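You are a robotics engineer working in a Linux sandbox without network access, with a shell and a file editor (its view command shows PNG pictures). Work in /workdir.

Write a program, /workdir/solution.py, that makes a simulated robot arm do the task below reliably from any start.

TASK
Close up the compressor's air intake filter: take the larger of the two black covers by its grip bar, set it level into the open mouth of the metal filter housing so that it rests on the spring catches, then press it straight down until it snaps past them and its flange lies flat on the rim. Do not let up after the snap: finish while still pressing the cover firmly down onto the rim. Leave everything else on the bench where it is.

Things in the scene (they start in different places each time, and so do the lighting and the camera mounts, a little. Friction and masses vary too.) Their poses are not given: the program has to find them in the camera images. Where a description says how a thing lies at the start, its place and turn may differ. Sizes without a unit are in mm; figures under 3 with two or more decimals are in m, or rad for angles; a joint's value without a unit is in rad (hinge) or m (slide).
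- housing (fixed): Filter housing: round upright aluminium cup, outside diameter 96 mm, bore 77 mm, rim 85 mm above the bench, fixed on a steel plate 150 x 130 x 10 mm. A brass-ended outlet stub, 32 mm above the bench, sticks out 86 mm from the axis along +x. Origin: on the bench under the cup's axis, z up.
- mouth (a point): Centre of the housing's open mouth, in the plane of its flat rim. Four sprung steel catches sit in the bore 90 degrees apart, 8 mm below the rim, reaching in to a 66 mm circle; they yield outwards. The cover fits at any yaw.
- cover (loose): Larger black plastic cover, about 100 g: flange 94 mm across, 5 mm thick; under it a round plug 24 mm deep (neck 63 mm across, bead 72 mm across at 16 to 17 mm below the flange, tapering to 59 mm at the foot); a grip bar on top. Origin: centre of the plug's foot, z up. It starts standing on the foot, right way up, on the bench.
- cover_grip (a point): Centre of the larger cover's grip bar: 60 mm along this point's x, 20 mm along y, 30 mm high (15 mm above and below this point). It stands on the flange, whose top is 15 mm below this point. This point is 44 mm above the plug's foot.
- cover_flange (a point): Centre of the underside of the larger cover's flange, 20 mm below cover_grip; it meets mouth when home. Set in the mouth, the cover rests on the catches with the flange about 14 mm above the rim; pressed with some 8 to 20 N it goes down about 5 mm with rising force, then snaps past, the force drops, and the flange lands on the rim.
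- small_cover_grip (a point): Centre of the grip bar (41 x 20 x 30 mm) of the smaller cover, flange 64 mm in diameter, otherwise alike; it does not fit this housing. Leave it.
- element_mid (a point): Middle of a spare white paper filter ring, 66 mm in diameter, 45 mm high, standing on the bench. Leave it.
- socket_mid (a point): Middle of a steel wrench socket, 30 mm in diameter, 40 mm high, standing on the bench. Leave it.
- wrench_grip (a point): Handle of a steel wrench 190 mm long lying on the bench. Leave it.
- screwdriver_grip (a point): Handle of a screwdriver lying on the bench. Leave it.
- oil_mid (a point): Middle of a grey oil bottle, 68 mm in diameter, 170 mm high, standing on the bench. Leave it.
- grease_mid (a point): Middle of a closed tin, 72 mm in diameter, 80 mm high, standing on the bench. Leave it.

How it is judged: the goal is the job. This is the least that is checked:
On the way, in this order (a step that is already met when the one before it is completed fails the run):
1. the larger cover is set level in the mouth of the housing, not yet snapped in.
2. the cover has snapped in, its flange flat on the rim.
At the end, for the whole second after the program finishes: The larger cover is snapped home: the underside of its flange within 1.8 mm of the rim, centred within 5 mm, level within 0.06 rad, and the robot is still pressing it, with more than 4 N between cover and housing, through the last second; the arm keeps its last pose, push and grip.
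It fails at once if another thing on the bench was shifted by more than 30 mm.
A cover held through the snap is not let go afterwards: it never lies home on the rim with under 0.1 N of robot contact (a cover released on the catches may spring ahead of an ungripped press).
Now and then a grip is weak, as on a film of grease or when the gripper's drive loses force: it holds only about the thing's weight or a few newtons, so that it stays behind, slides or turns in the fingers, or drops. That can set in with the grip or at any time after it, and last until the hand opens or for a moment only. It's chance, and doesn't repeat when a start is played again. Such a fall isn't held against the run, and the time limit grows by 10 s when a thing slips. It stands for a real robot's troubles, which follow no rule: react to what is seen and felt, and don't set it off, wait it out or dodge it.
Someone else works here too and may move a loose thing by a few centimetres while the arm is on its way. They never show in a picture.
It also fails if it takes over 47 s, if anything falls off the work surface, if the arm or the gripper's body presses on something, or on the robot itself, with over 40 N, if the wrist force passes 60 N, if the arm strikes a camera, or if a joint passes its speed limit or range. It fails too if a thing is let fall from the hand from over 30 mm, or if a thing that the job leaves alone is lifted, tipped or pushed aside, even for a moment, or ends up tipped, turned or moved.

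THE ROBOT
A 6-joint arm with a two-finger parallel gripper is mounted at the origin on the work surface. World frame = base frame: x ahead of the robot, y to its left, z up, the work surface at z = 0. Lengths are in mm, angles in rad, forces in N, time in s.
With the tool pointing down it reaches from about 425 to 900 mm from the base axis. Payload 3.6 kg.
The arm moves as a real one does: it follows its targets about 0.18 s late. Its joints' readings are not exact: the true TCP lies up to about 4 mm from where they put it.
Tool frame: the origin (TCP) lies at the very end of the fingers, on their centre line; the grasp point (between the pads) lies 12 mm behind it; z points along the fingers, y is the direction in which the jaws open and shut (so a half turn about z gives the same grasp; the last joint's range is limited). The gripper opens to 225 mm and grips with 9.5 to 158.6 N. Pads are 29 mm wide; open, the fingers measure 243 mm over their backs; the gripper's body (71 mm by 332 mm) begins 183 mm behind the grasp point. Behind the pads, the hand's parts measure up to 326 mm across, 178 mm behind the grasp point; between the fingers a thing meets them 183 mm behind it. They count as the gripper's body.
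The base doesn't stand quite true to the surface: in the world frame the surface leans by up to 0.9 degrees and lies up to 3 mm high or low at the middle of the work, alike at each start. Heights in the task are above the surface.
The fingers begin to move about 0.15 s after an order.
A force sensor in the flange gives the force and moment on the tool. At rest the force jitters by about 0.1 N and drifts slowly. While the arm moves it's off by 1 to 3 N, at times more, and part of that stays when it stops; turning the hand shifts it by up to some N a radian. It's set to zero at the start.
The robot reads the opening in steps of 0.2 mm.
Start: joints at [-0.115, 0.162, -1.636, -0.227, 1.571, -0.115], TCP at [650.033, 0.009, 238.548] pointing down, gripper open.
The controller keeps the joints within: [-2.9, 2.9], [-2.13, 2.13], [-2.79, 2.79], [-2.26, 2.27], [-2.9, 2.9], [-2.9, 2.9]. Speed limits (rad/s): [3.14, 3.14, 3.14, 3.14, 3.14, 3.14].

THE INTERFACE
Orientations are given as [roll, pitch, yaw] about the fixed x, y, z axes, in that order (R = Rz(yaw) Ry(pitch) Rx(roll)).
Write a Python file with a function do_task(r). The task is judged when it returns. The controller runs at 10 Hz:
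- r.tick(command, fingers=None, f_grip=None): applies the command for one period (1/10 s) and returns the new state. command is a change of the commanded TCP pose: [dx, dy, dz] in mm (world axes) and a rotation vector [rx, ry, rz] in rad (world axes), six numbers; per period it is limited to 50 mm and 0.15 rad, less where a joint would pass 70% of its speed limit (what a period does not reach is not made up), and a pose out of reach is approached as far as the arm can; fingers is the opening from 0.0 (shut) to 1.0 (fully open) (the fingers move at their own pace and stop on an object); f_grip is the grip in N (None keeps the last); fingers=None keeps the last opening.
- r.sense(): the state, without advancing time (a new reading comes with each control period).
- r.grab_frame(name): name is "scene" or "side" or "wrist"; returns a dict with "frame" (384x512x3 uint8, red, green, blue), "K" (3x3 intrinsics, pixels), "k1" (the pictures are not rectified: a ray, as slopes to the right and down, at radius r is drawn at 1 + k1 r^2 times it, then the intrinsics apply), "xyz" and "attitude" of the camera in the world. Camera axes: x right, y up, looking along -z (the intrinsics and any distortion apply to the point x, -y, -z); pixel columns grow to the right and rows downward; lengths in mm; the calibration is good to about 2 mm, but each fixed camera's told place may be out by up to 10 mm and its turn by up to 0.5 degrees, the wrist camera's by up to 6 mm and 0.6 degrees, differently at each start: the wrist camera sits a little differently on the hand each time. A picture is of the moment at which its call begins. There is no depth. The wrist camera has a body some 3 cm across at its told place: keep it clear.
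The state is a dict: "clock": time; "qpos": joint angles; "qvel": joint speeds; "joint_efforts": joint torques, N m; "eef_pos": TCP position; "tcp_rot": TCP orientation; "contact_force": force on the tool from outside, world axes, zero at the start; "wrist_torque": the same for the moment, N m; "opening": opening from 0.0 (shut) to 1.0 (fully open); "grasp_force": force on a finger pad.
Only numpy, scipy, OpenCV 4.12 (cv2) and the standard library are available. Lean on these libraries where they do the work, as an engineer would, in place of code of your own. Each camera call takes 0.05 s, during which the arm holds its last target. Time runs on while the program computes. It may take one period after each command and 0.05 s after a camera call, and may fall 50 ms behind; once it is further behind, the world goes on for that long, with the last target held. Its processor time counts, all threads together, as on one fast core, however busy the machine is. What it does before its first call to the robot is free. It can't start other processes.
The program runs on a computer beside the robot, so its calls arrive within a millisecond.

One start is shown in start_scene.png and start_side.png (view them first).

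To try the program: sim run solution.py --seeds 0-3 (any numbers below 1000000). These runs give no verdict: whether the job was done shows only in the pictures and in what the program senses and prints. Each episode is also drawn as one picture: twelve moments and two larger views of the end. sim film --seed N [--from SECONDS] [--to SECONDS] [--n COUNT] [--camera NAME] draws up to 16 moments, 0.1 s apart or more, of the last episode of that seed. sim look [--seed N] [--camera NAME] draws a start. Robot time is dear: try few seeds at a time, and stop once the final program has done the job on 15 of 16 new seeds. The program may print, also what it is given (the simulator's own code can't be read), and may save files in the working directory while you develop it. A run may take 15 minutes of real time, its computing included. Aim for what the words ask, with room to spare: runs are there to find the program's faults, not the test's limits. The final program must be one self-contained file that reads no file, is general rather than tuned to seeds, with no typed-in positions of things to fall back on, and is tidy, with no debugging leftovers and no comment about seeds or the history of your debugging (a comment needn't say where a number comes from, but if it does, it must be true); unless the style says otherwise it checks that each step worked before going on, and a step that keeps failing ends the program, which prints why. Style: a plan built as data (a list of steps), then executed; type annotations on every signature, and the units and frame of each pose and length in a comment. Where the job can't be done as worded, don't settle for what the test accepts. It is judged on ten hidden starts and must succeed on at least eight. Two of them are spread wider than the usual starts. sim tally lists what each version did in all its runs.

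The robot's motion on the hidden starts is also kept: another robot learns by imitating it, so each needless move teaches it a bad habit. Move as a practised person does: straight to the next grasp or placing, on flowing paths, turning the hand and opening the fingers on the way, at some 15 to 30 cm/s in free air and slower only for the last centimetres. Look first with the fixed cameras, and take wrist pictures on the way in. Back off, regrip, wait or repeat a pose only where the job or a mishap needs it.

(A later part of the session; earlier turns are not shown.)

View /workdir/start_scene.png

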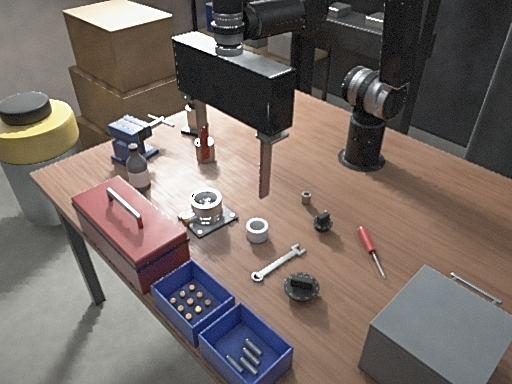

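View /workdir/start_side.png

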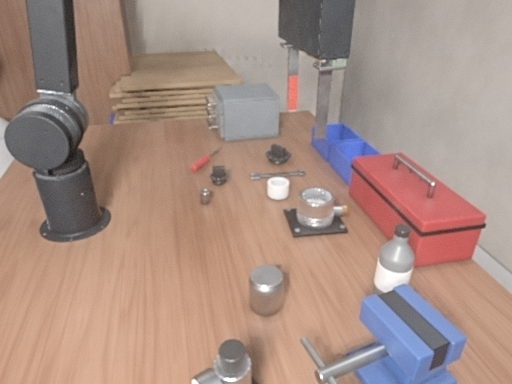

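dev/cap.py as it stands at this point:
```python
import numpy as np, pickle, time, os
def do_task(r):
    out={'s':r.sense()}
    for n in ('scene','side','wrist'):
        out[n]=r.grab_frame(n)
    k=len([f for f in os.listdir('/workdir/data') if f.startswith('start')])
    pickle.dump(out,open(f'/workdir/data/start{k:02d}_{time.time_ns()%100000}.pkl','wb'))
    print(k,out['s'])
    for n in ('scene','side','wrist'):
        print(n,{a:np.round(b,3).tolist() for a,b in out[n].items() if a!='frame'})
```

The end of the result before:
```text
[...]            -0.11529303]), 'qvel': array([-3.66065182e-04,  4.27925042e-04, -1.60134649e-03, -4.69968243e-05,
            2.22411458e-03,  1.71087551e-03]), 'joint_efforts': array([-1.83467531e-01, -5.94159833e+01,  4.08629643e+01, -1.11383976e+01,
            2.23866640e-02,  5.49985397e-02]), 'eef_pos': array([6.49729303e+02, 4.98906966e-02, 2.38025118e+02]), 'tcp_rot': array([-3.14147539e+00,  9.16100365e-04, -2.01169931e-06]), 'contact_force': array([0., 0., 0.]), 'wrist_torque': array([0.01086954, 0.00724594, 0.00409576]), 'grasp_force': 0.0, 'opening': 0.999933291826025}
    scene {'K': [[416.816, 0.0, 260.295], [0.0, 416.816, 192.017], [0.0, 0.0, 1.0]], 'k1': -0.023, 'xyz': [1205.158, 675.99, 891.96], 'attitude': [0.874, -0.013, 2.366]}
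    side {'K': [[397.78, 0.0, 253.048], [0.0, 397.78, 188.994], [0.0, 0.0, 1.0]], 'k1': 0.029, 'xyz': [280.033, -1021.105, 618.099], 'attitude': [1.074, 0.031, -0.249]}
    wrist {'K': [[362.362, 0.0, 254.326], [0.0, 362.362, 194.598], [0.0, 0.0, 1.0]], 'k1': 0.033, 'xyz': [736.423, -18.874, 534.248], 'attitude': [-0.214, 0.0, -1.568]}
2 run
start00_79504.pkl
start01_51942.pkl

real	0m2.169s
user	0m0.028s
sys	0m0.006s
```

```bash
cd /workdir; rm data/*; cat > dev/cap.py <<'E'
import pickle, hashlib
def do_task(r):
    out={'s':r.sense()}
    for n in ('scene','side','wrist'):
        out[n]=r.grab_frame(n)
    h=hashlib.md5(out['scene']['frame'].tobytes()).hexdigest()[:6]
    pickle.dump(out,open(f'/workdir/data/tmp_{h}.pkl','wb'))
    print('ID',h)
E
sim run dev/cap.py --seeds 0-23 > log.txt; python3 - <<'E'
import re,os,pickle,cv2,numpy as np
t=open('log.txt').read()
for s,h in re.findall(r'seed (\d+):.*?ID (\w+)',t,re.S): os.rename(f'data/tmp_{h}.pkl',f'data/start{int(s):03d}.pkl')
for cam in ('scene','side','wrist'):
  for k in range(2):
    ims=[pickle.load(open(f'data/start{i:03d}.pkl','rb'))[cam]['frame'][...,::-1] for i in range(12*k,12*k+12)]
    cv2.imwrite(f'pics/m_{cam}{k}.png',np.vstack([np.hstack(ims[4*j:4*j+4]) for j in range(3)]))
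E
ls data | wc -l
```

View /workdir/pics/m_scene0.png

View /workdir/pics/m_side0.png

View /workdir/pics/m_wrist0.png

```text
24
```

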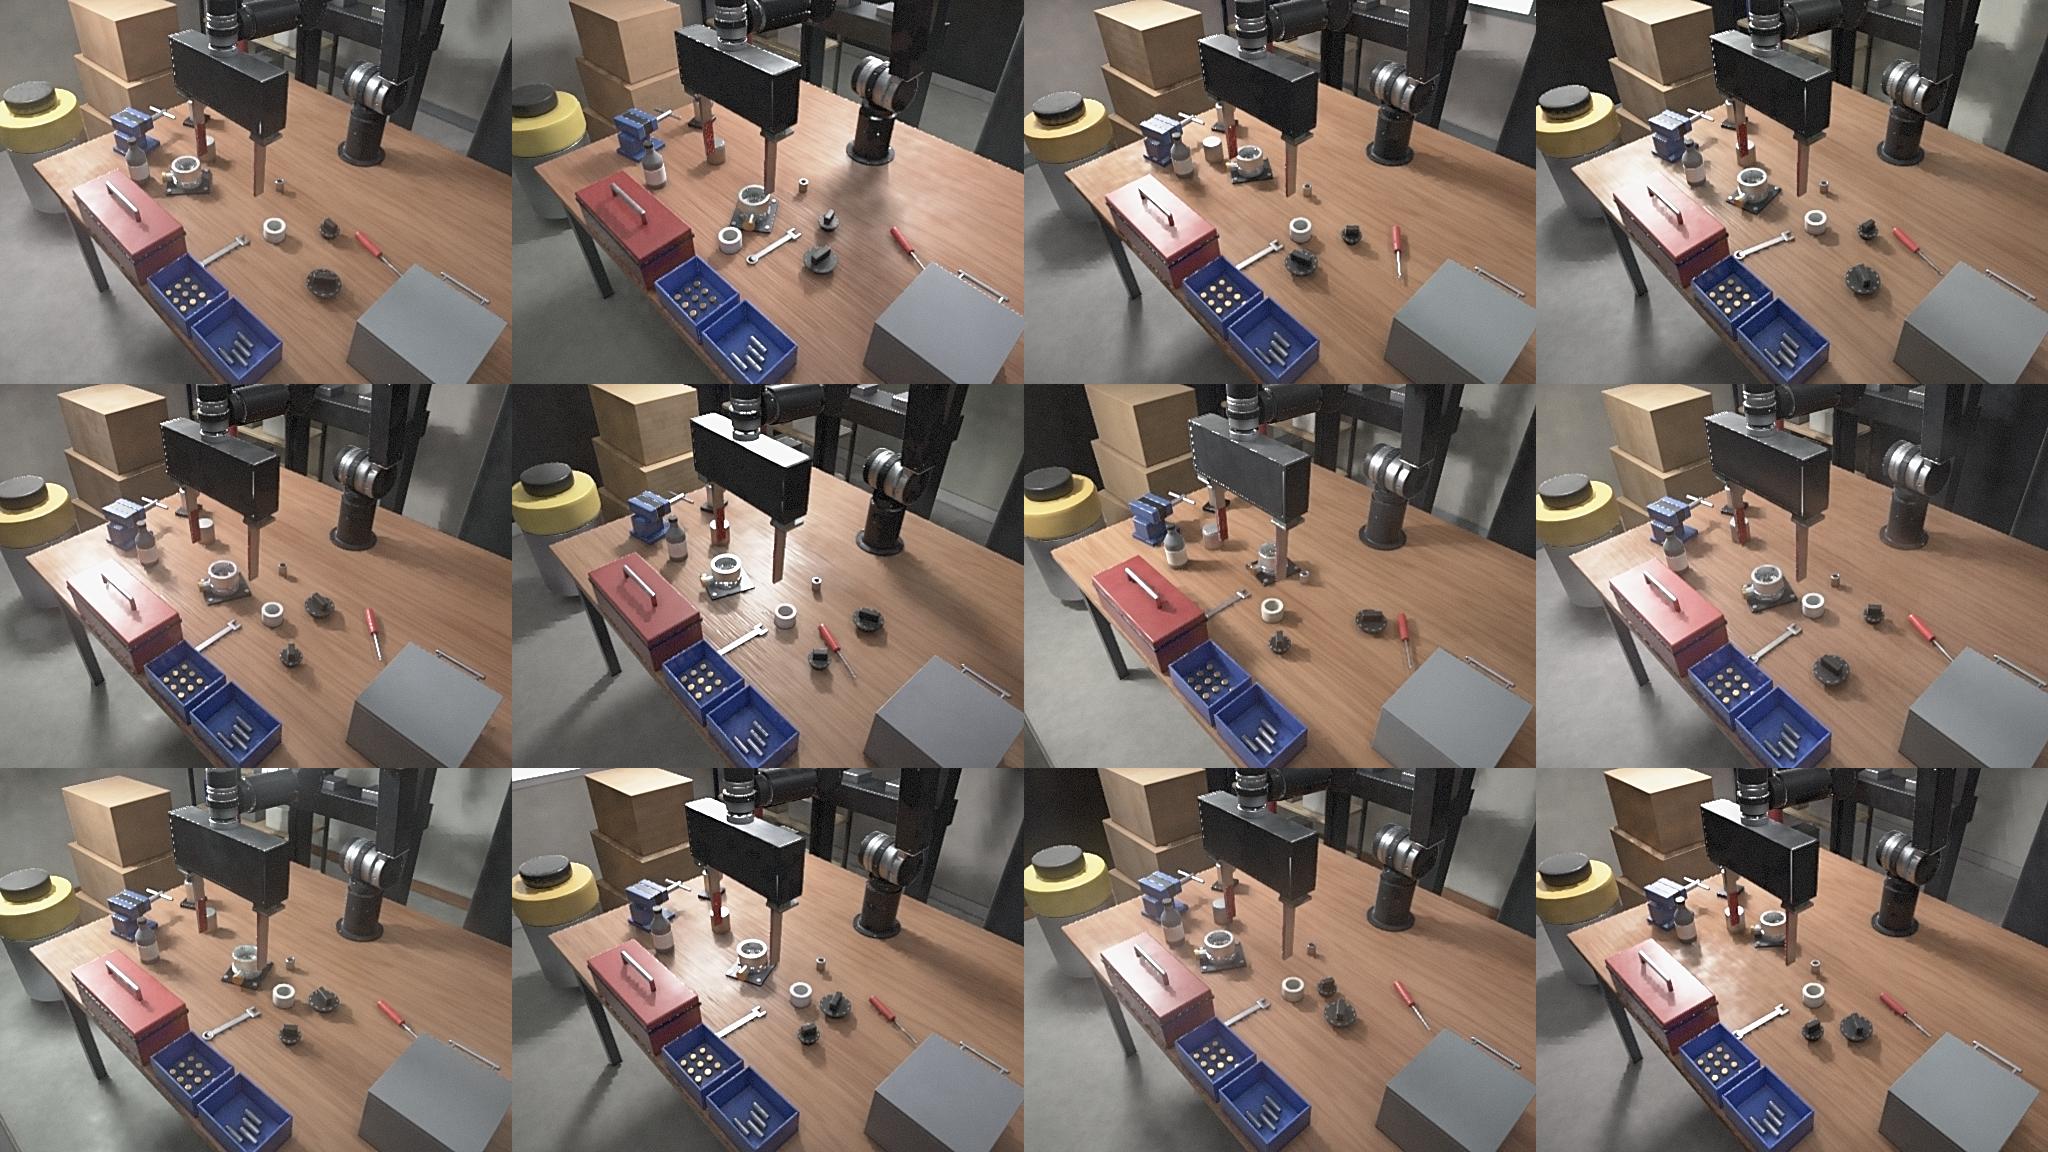

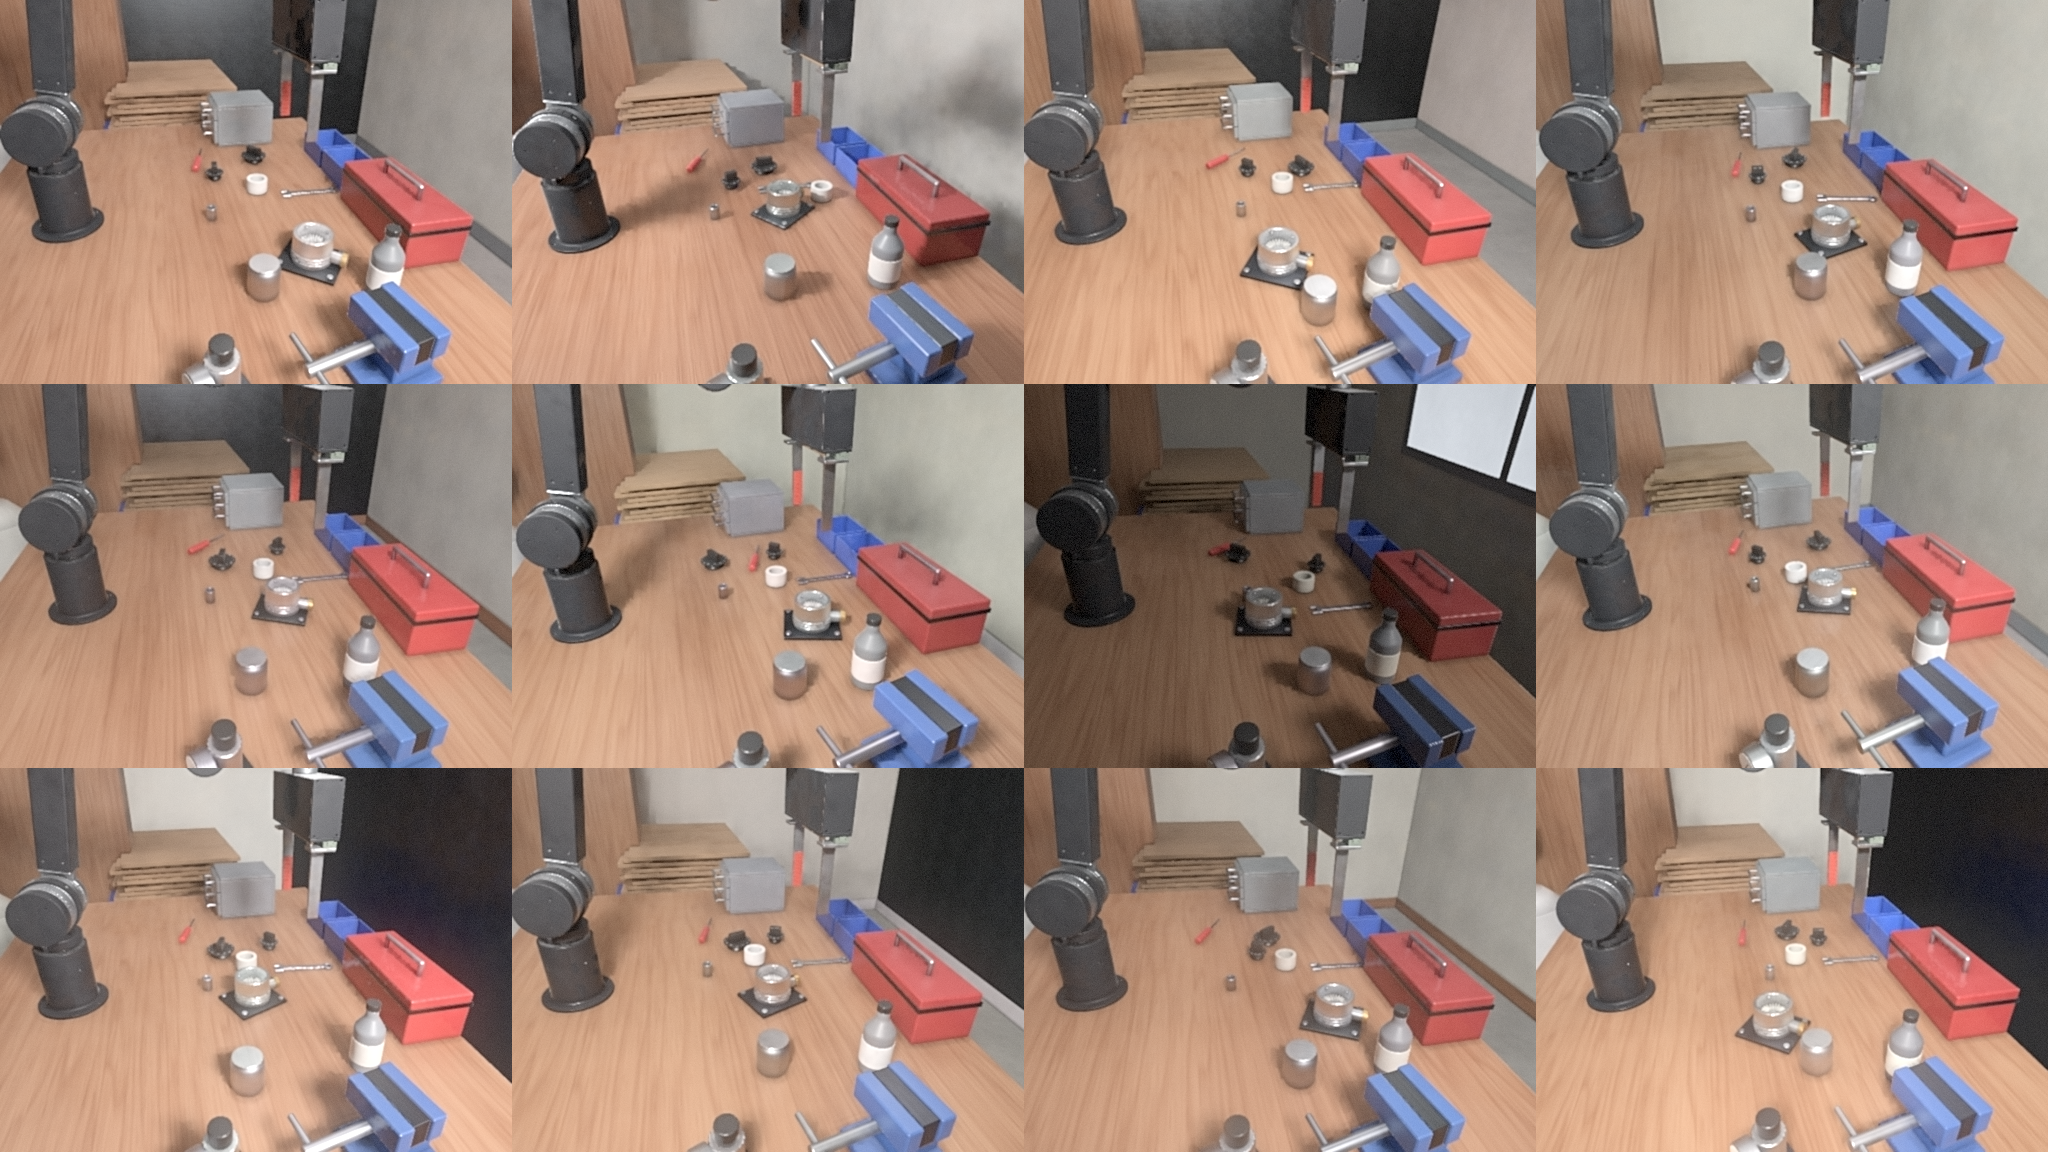

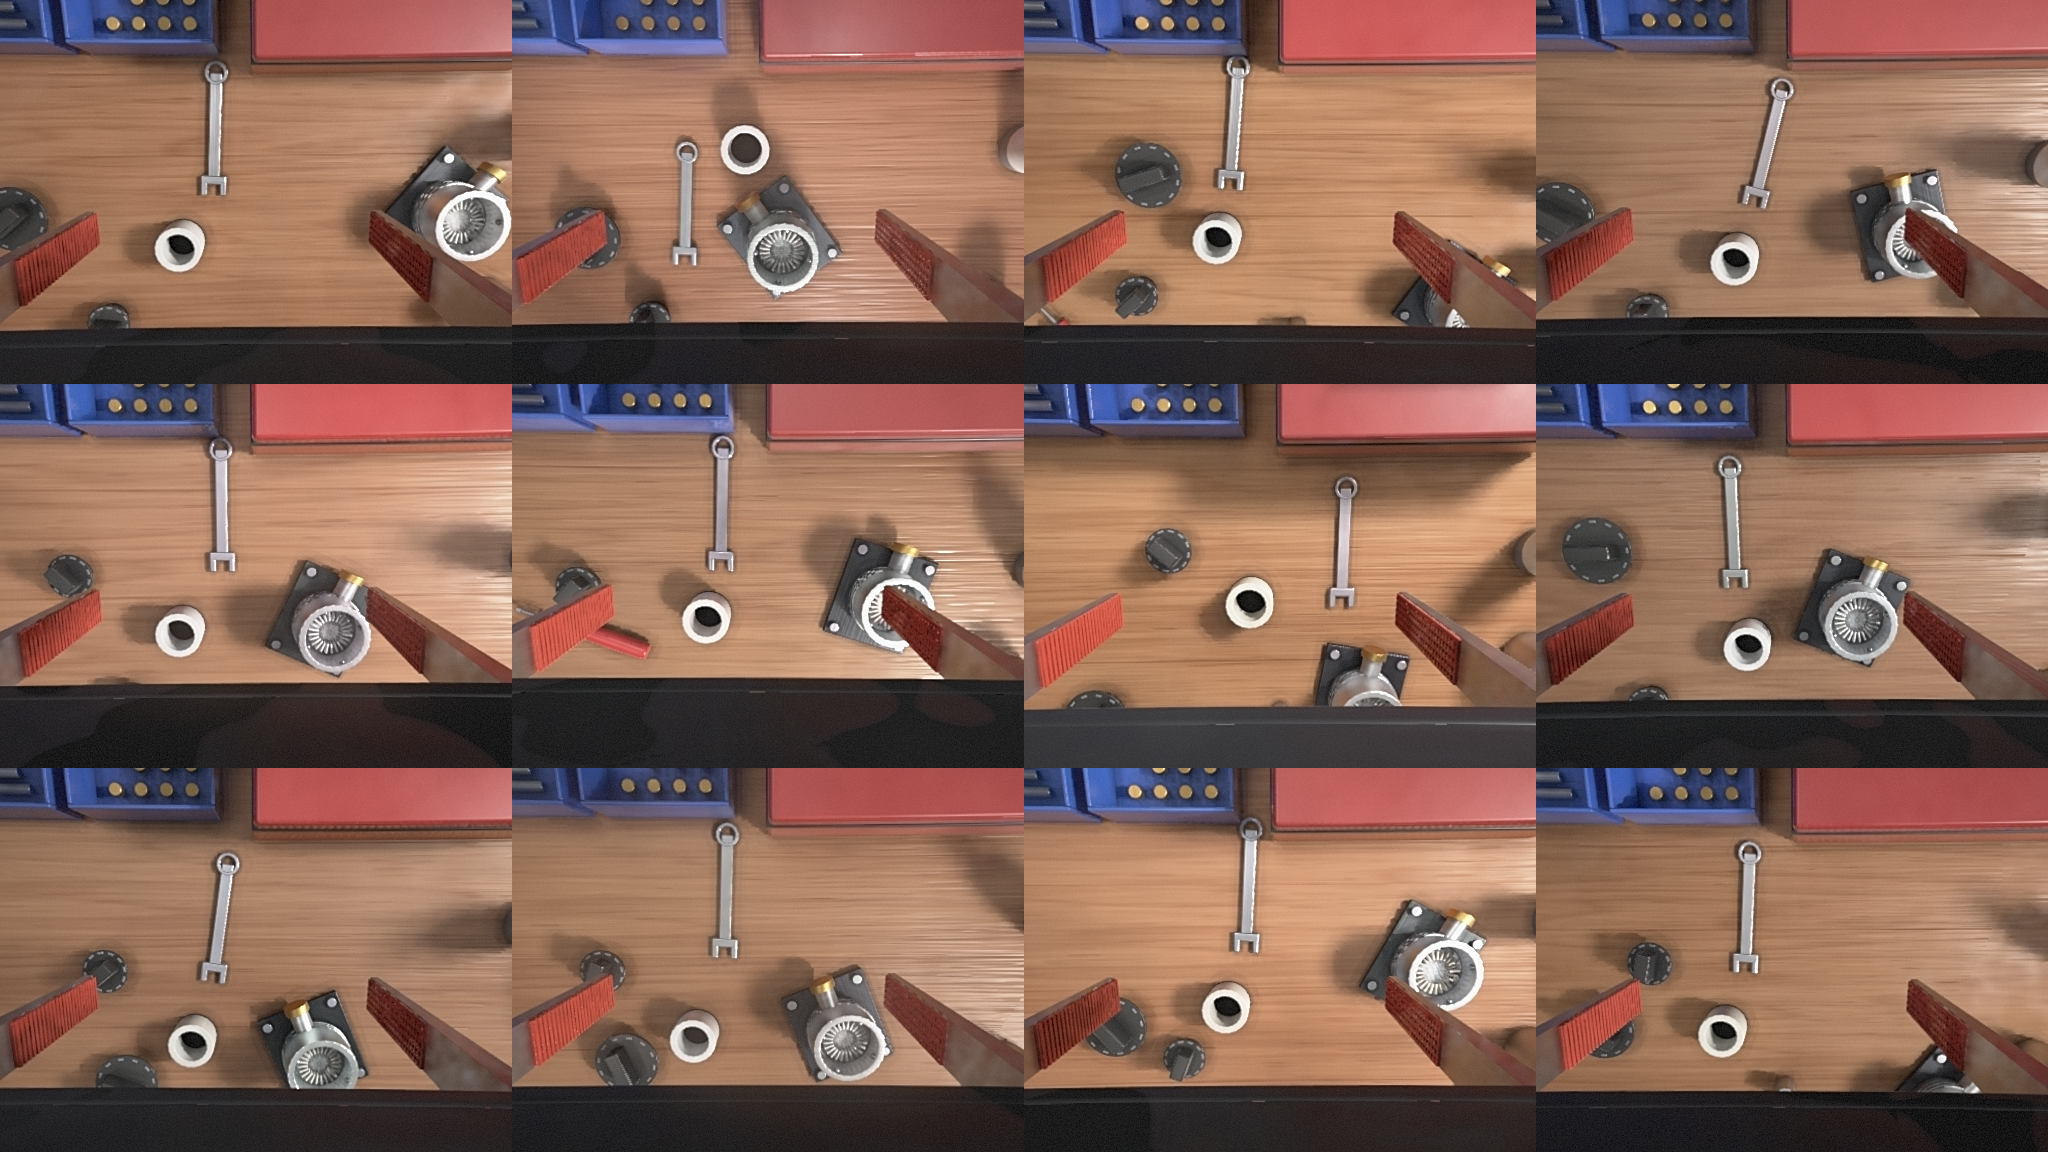

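```bash
cd /workdir; cat > dev/g.py <<'E'
import numpy as np, cv2, pickle
from scipy.spatial.transform import Rotation as Rot
def load(i): return pickle.load(open(f'/workdir/data/start{i:03d}.pkl','rb'))
def proj(f,P):
    R=Rot.from_euler('xyz',f['attitude']).as_matrix()
    q=(P-np.array(f['xyz']))@R
    x=q[...,0]/-q[...,2]; y=q[...,1]/q[...,2]
    d=1+f['k1']*(x*x+y*y); K=np.array(f['K'])
    return np.stack([K[0,0]*x*d+K[0,2],K[1,1]*y*d+K[1,2]],-1)
def rect(f,z,x0,x1,y0,y1,s):
    X,Y=np.meshgrid(np.arange(x1,x0,-s),np.arange(y1,y0,-s),indexing='ij')
    uv=proj(f,np.stack([X,Y,0*X+z],-1)).astype('f4')
    return cv2.remap(f['frame'],uv[...,0],uv[...,1],cv2.INTER_CUBIC)
def mont(ims,n,name):
    ims=list(ims)
    while len(ims)%n: ims.append(0*ims[0])
    cv2.imwrite('/workdir/pics/'+name,np.vstack([np.hstack(ims[j:j+n]) for j in range(0,len(ims),n)])[...,::-1])
E
cd dev; python3 - <<'E'
from g import *
mont([rect(load(i)['scene'],29,300,950,-450,500,2.) for i in range(12,24)],4,'a.png')
mont([rect(load(i)['side'],85,300,950,-450,500,2.) for i in range(12,24)],4,'b.png')
mont([cv2.resize(load(i)['wrist']['frame'][110:330,0:512],None,fx=2,fy=2,interpolation=cv2.INTER_CUBIC) for i in (2,7,9,13,17,20)],2,'c.png')
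E
```

View /workdir/pics/a.png

View /workdir/pics/b.png

View /workdir/pics/c.png

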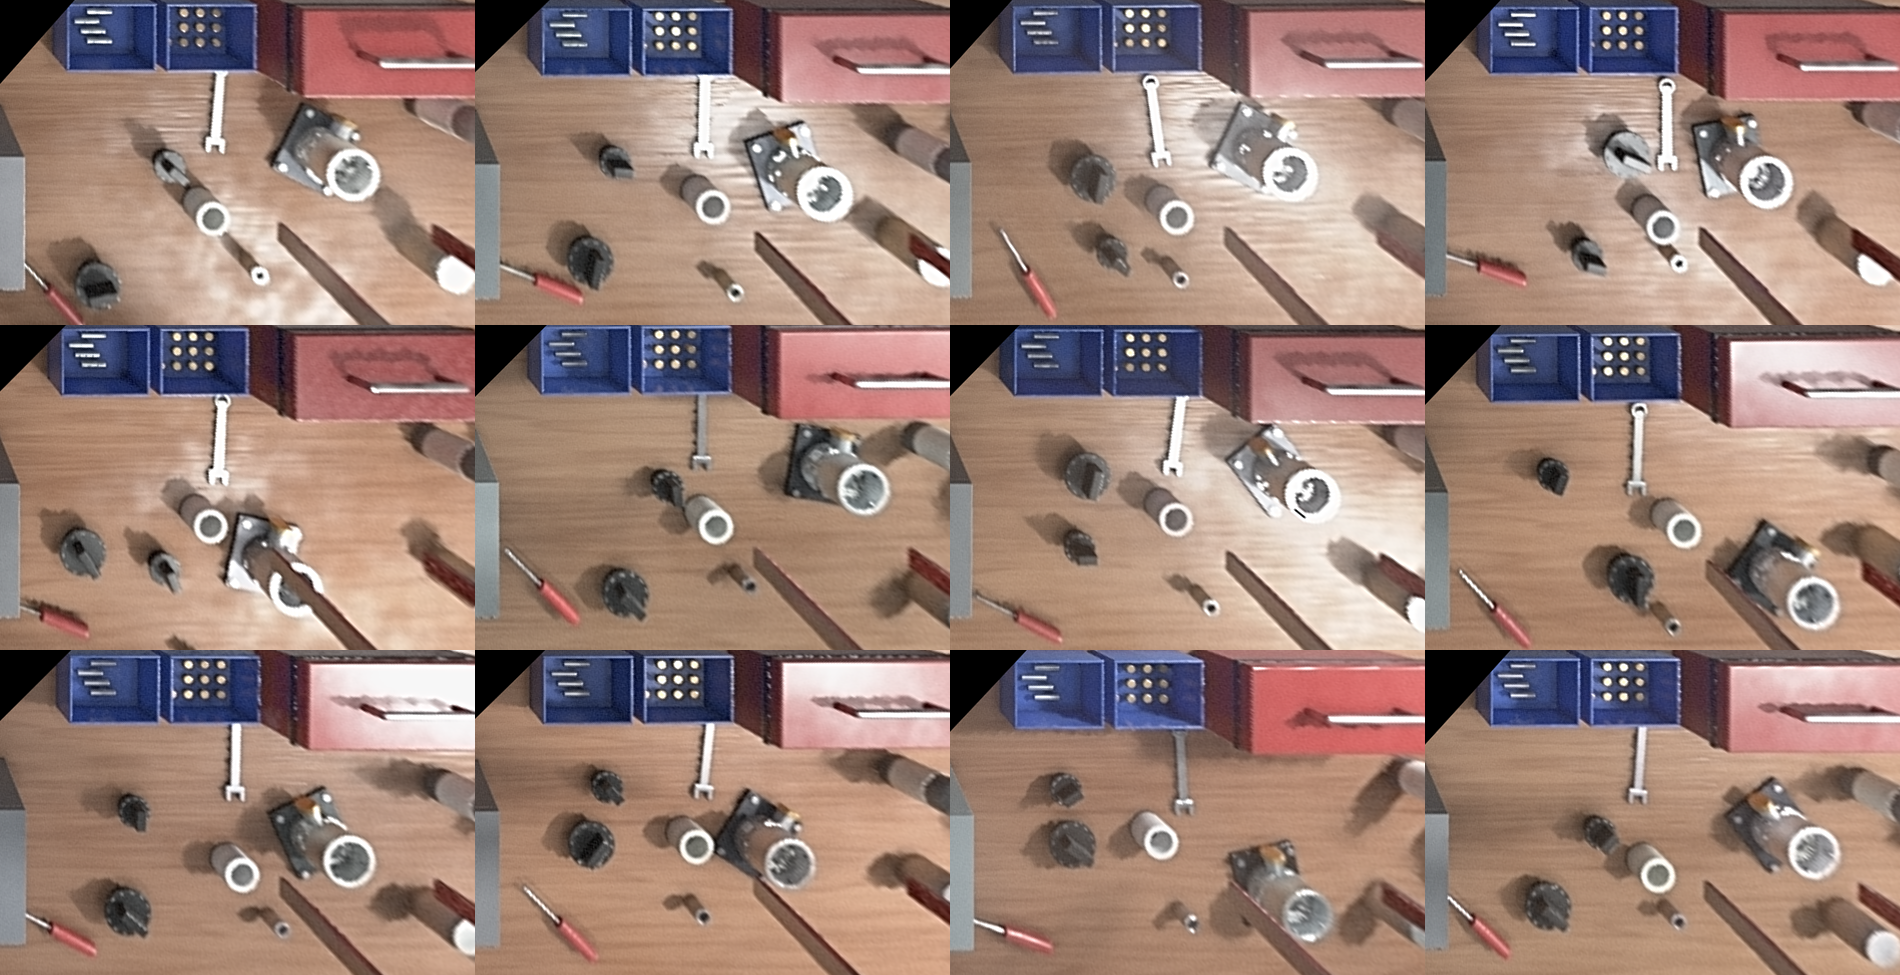

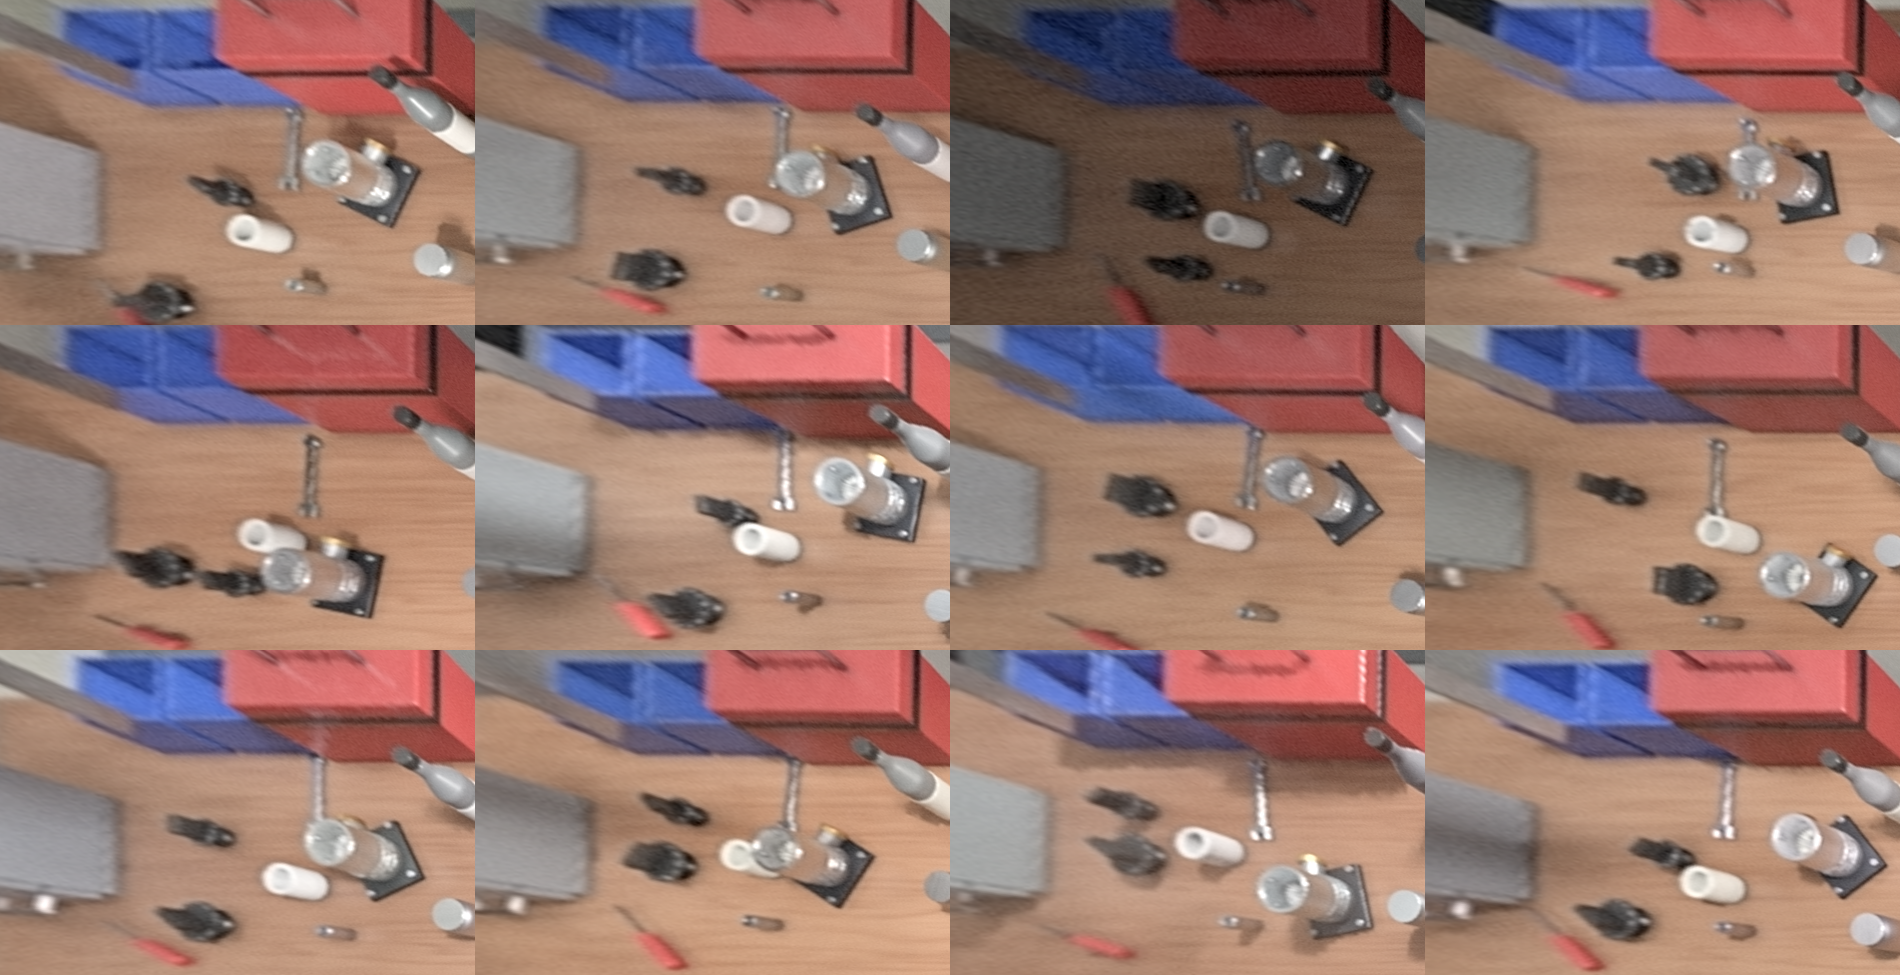

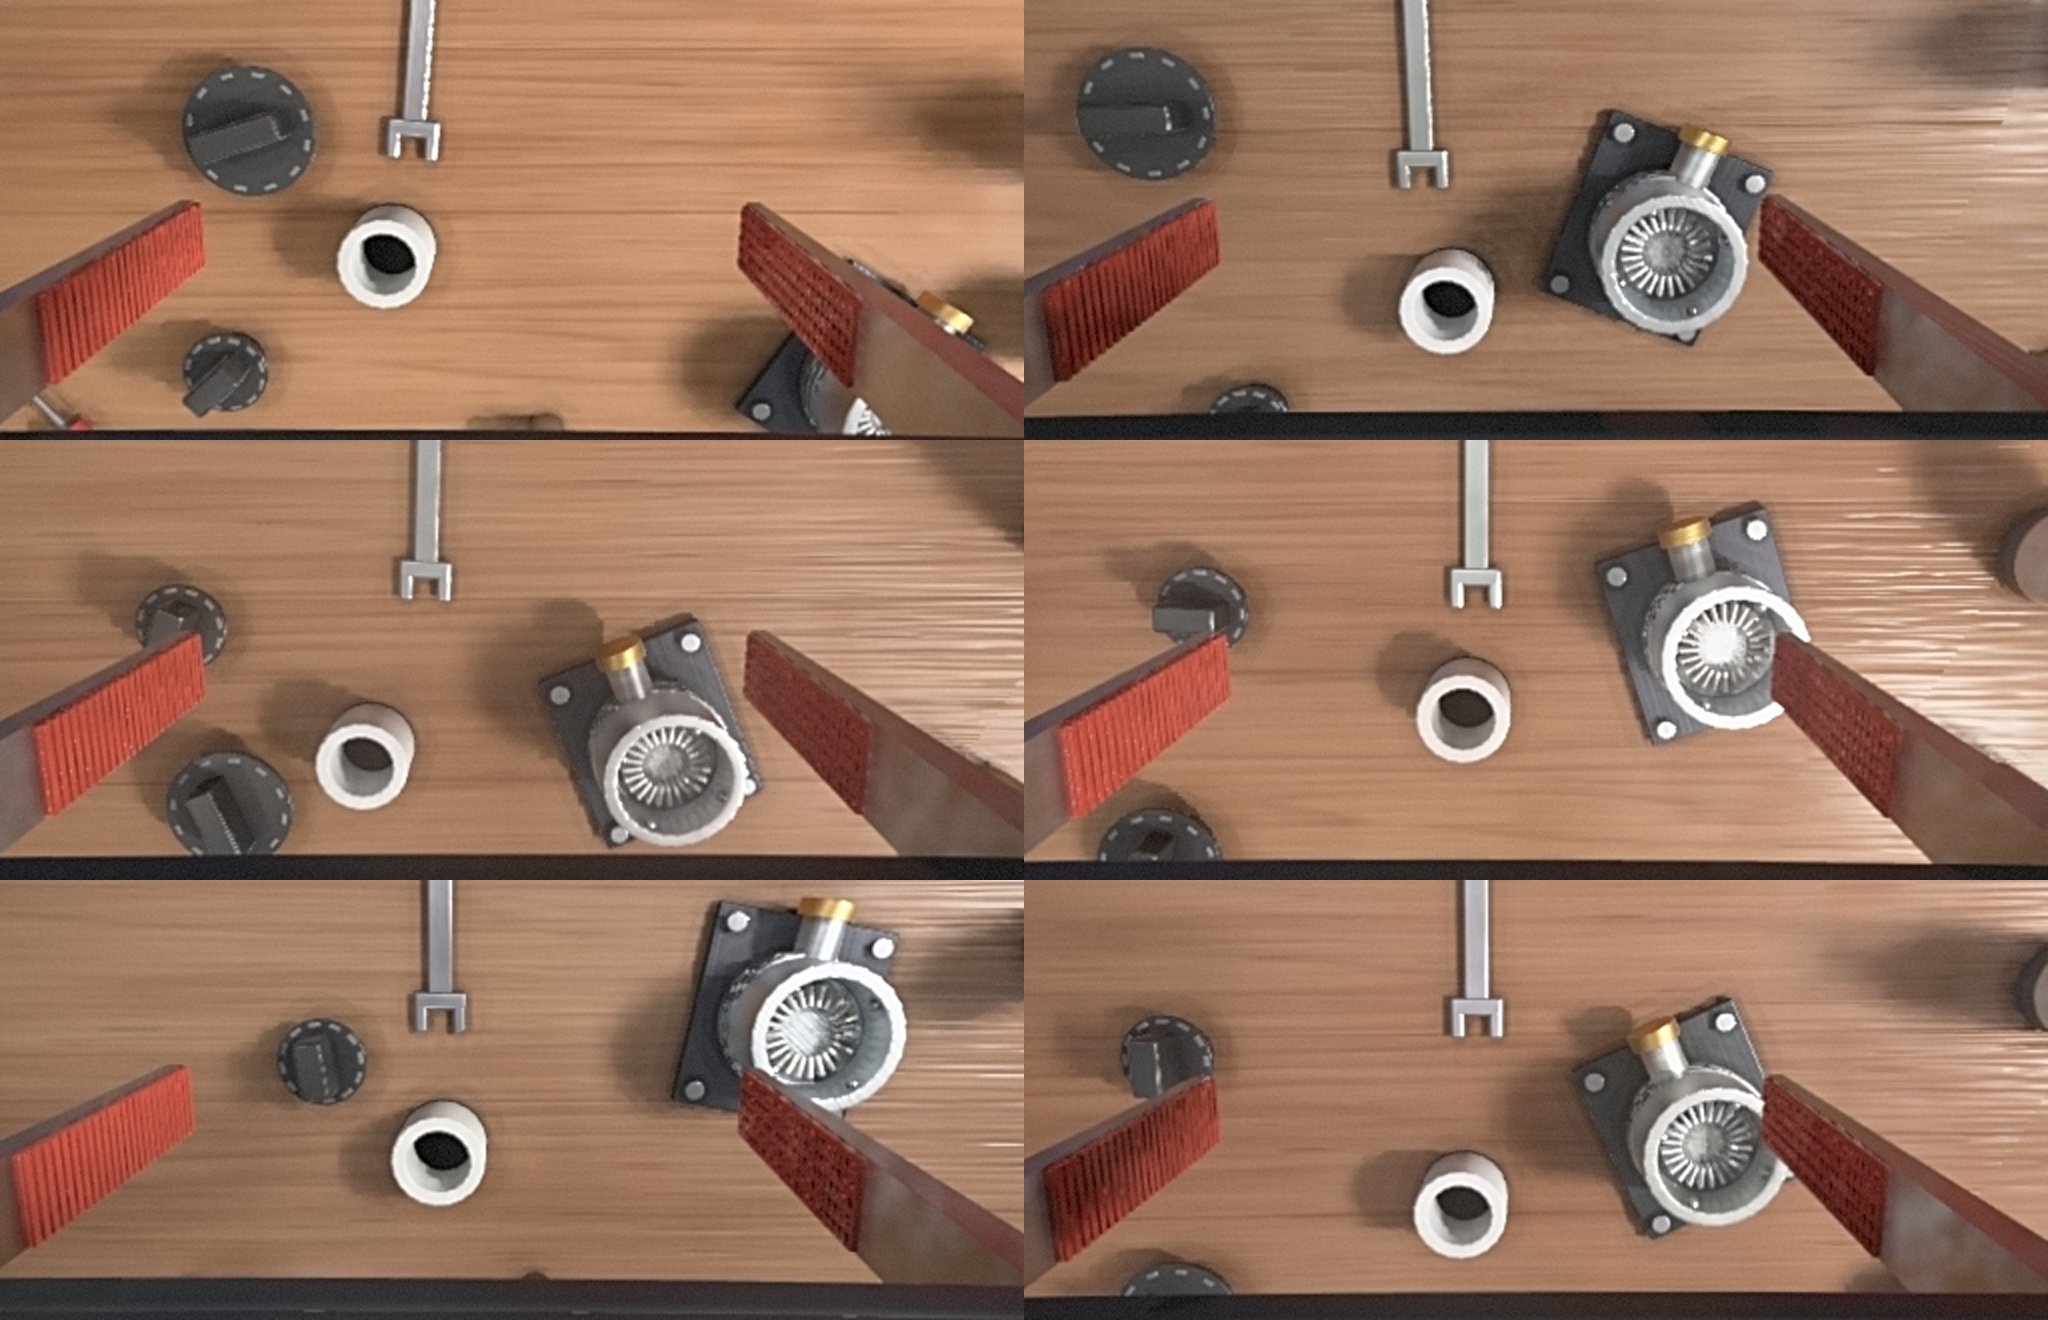

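```bash
cd /workdir/dev; cat > coarse.py <<'E'
from g import *
import time
S=3.
GX,GY=np.meshgrid(np.arange(250,1000,S),np.arange(-600,600,S),indexing='ij')
def top(f,z):
    uv=proj(f,np.stack([GX,GY,0*GX+z],-1)).astype('f4')
    return cv2.remap(f['frame'].astype('f4'),uv[...,0],uv[...,1],cv2.INTER_LINEAR,borderMode=cv2.BORDER_REPLICATE)
a=np.arange(-30,31)*S; KX,KY=np.meshgrid(a,a,indexing='ij'); KR=np.hypot(KX,KY)+1e-6
def ring(im,R,eps=0.04):
    g=np.log(im+8)
    g=cv2.GaussianBlur(g,(0,0),0.7)
    gx=cv2.Sobel(g,cv2.CV_32F,0,1)/8; gy=cv2.Sobel(g,cv2.CV_32F,1,0)/8
    m=np.hypot(gx,gy)+eps
    w=np.exp(-.5*((KR-R)/2.)**2); w/=w.sum()
    return cv2.filter2D(gx/m,-1,w*KX/KR)+cv2.filter2D(gy/m,-1,w*KY/KR)
def ann(m,r0,r1):
    w=((KR>=r0)&(KR<=r1))*1.; return cv2.filter2D(m.astype('f4'),-1,w/w.sum())
def black(im):
    im=cv2.GaussianBlur(im,(0,0),0.8)
    v=im.mean(-1); ref=np.median(v[80:180,100:300])
    ch=(im.max(-1)-im.min(-1))/(v+10)
    return np.clip((0.32-ch)/0.14,0,1)*np.clip((1.0-v/ref)/0.3,0,1)
def cover(f):
    im=top(f,27); b=black(im)
    return ring(im[...,0],47)+ann(b,0,44)-ann(b,52,66)
def housing(f):
    im=top(f,85)
    r=ring(im[...,2],38.5)*.6-ring(im[...,2],48)
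    b=black(top(f,10))
    return r+ann(b,52,70)
if __name__=='__main__':
  ims=[]
  for i in range(24):
    d=load(i); t=time.time()
    out=[]
    im=np.clip(top(d['scene'],29),0,255).astype('u1').copy()
    for fn,col in ((cover,(0,255,0)),(housing,(0,0,255))):
        m=[fn(d[c]) for c in ('scene','side')]
        k=cv2.getStructuringElement(cv2.MORPH_ELLIPSE,(11,11))
        s=m[0]+cv2.dilate(m[1],k)
        p=np.unravel_index(s.argmax(),s.shape)
        s2=np.where(np.hypot(GX-GX[p],GY-GY[p])>50,s,-9); q=np.unravel_index(s2.argmax(),s.shape)
        out.append(f'{GX[p]:.0f},{GY[p]:.0f} s={s[p]:.2f} ({m[0][p]:.2f}) 2nd {s2[q]:.2f} @{GX[q]:.0f},{GY[q]:.0f}')
        cv2.circle(im,(int(p[1]),int(p[0])),18,col)
    ims.append(im[::-1,::-1])
    print(i,out,round(time.time()-t,3))
  mont(ims,5,'a.png')
E
OMP_NUM_THREADS=1 python3 coarse.py
```

View /workdir/pics/a.png

```text
0 ['592,318 s=2.70 (1.49) 2nd 1.74 @427,186', '589,-303 s=2.96 (1.86) 2nd 1.48 @640,-597'] 0.218
1 ['583,243 s=2.42 (1.28) 2nd 1.45 @514,-96', '571,-36 s=2.14 (1.52) 2nd 1.74 @550,-84'] 0.191
2 ['667,180 s=2.83 (1.53) 2nd 1.64 @475,222', '472,-273 s=2.37 (1.32) 2nd 1.73 @643,-600'] 0.21
3 ['610,306 s=2.49 (1.57) 2nd 1.68 @457,183', '580,-189 s=2.63 (1.73) 2nd 1.45 @640,-564'] 0.21
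4 ['415,168 s=2.75 (1.44) 2nd 1.64 @634,225', '550,-132 s=2.60 (1.79) 2nd 1.66 @625,-600'] 0.196
5 ['394,237 s=2.77 (1.51) 2nd 1.78 @601,252', '592,-198 s=2.34 (1.33) 2nd 1.28 @685,582'] 0.183
6 ['427,258 s=2.63 (1.40) 2nd 1.68 @670,141', '457,-147 s=2.05 (0.80) 2nd 1.30 @655,-549'] 0.191
7 ['667,255 s=2.75 (1.58) 2nd 1.72 @421,213', '571,-108 s=2.86 (1.79) 2nd 1.48 @592,-594'] 0.183
8 ['460,174 s=2.43 (1.45) 2nd 1.54 @637,180', '505,-114 s=1.86 (1.05) 2nd 1.83 @637,-594'] 0.189
9 ['478,204 s=2.77 (1.54) 2nd 1.57 @619,210', '523,-117 s=2.14 (1.41) 2nd 1.55 @646,-600'] 0.19
10 ['544,231 s=2.38 (1.41) 2nd 1.28 @604,-531', '628,-228 s=2.86 (1.84) 2nd 1.61 @643,-594'] 0.176
11 ['535,258 s=2.84 (1.60) 2nd 1.55 @637,168', '397,-261 s=2.53 (1.62) 2nd 1.35 @655,-573'] 0.182
12 ['382,309 s=2.27 (1.39) 2nd 1.48 @337,285', '637,-150 s=2.63 (1.48) 2nd 1.28 @649,-597'] 0.18
13 ['430,273 s=2.78 (1.57) 2nd 1.85 @628,210', '604,-141 s=2.28 (1.15) 2nd 1.48 @643,-597'] 0.175
14 ['598,216 s=2.49 (1.32) 2nd 1.58 @448,162', '643,-123 s=1.94 (1.12) 2nd 1.72 @652,-585'] 0.182
15 ['448,165 s=1.75 (0.86) 2nd 1.54 @643,69', '625,-129 s=2.20 (1.41) 2nd 1.59 @619,528'] 0.182
16 ['499,336 s=2.58 (1.57) 2nd 1.60 @466,159', '472,-42 s=1.82 (1.02) 2nd 1.41 @646,-600'] 0.179
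17 ['415,204 s=2.61 (1.56) 2nd 1.74 @613,117', '655,-216 s=2.83 (1.59) 2nd 1.35 @664,-591'] 0.176
18 ['652,228 s=2.71 (1.49) 2nd 1.62 @511,231', '646,-162 s=1.80 (0.82) 2nd 1.60 @643,-588'] 0.177
19 ['445,90 s=2.87 (1.55) 2nd 1.59 @658,231', '448,-213 s=2.91 (1.86) 2nd 1.68 @658,570'] 0.184
20 ['430,246 s=2.73 (1.58) 2nd 1.68 @631,219', '571,-144 s=2.88 (1.70) 2nd 1.40 @640,-555'] 0.185
21 ['565,270 s=2.74 (1.61) 2nd 1.70 @511,-132', '562,-81 s=2.60 (1.77) 2nd 1.49 @616,552'] 0.181
22 ['565,258 s=2.63 (1.51) 2nd 1.53 @682,273', '469,-156 s=2.41 (1.09) 2nd 1.59 @592,-597'] 0.183
23 ['439,255 s=2.59 (1.48) 2nd 1.55 @574,147', '586,-216 s=2.44 (1.59) 2nd 1.67 @625,-567'] 0.182
```

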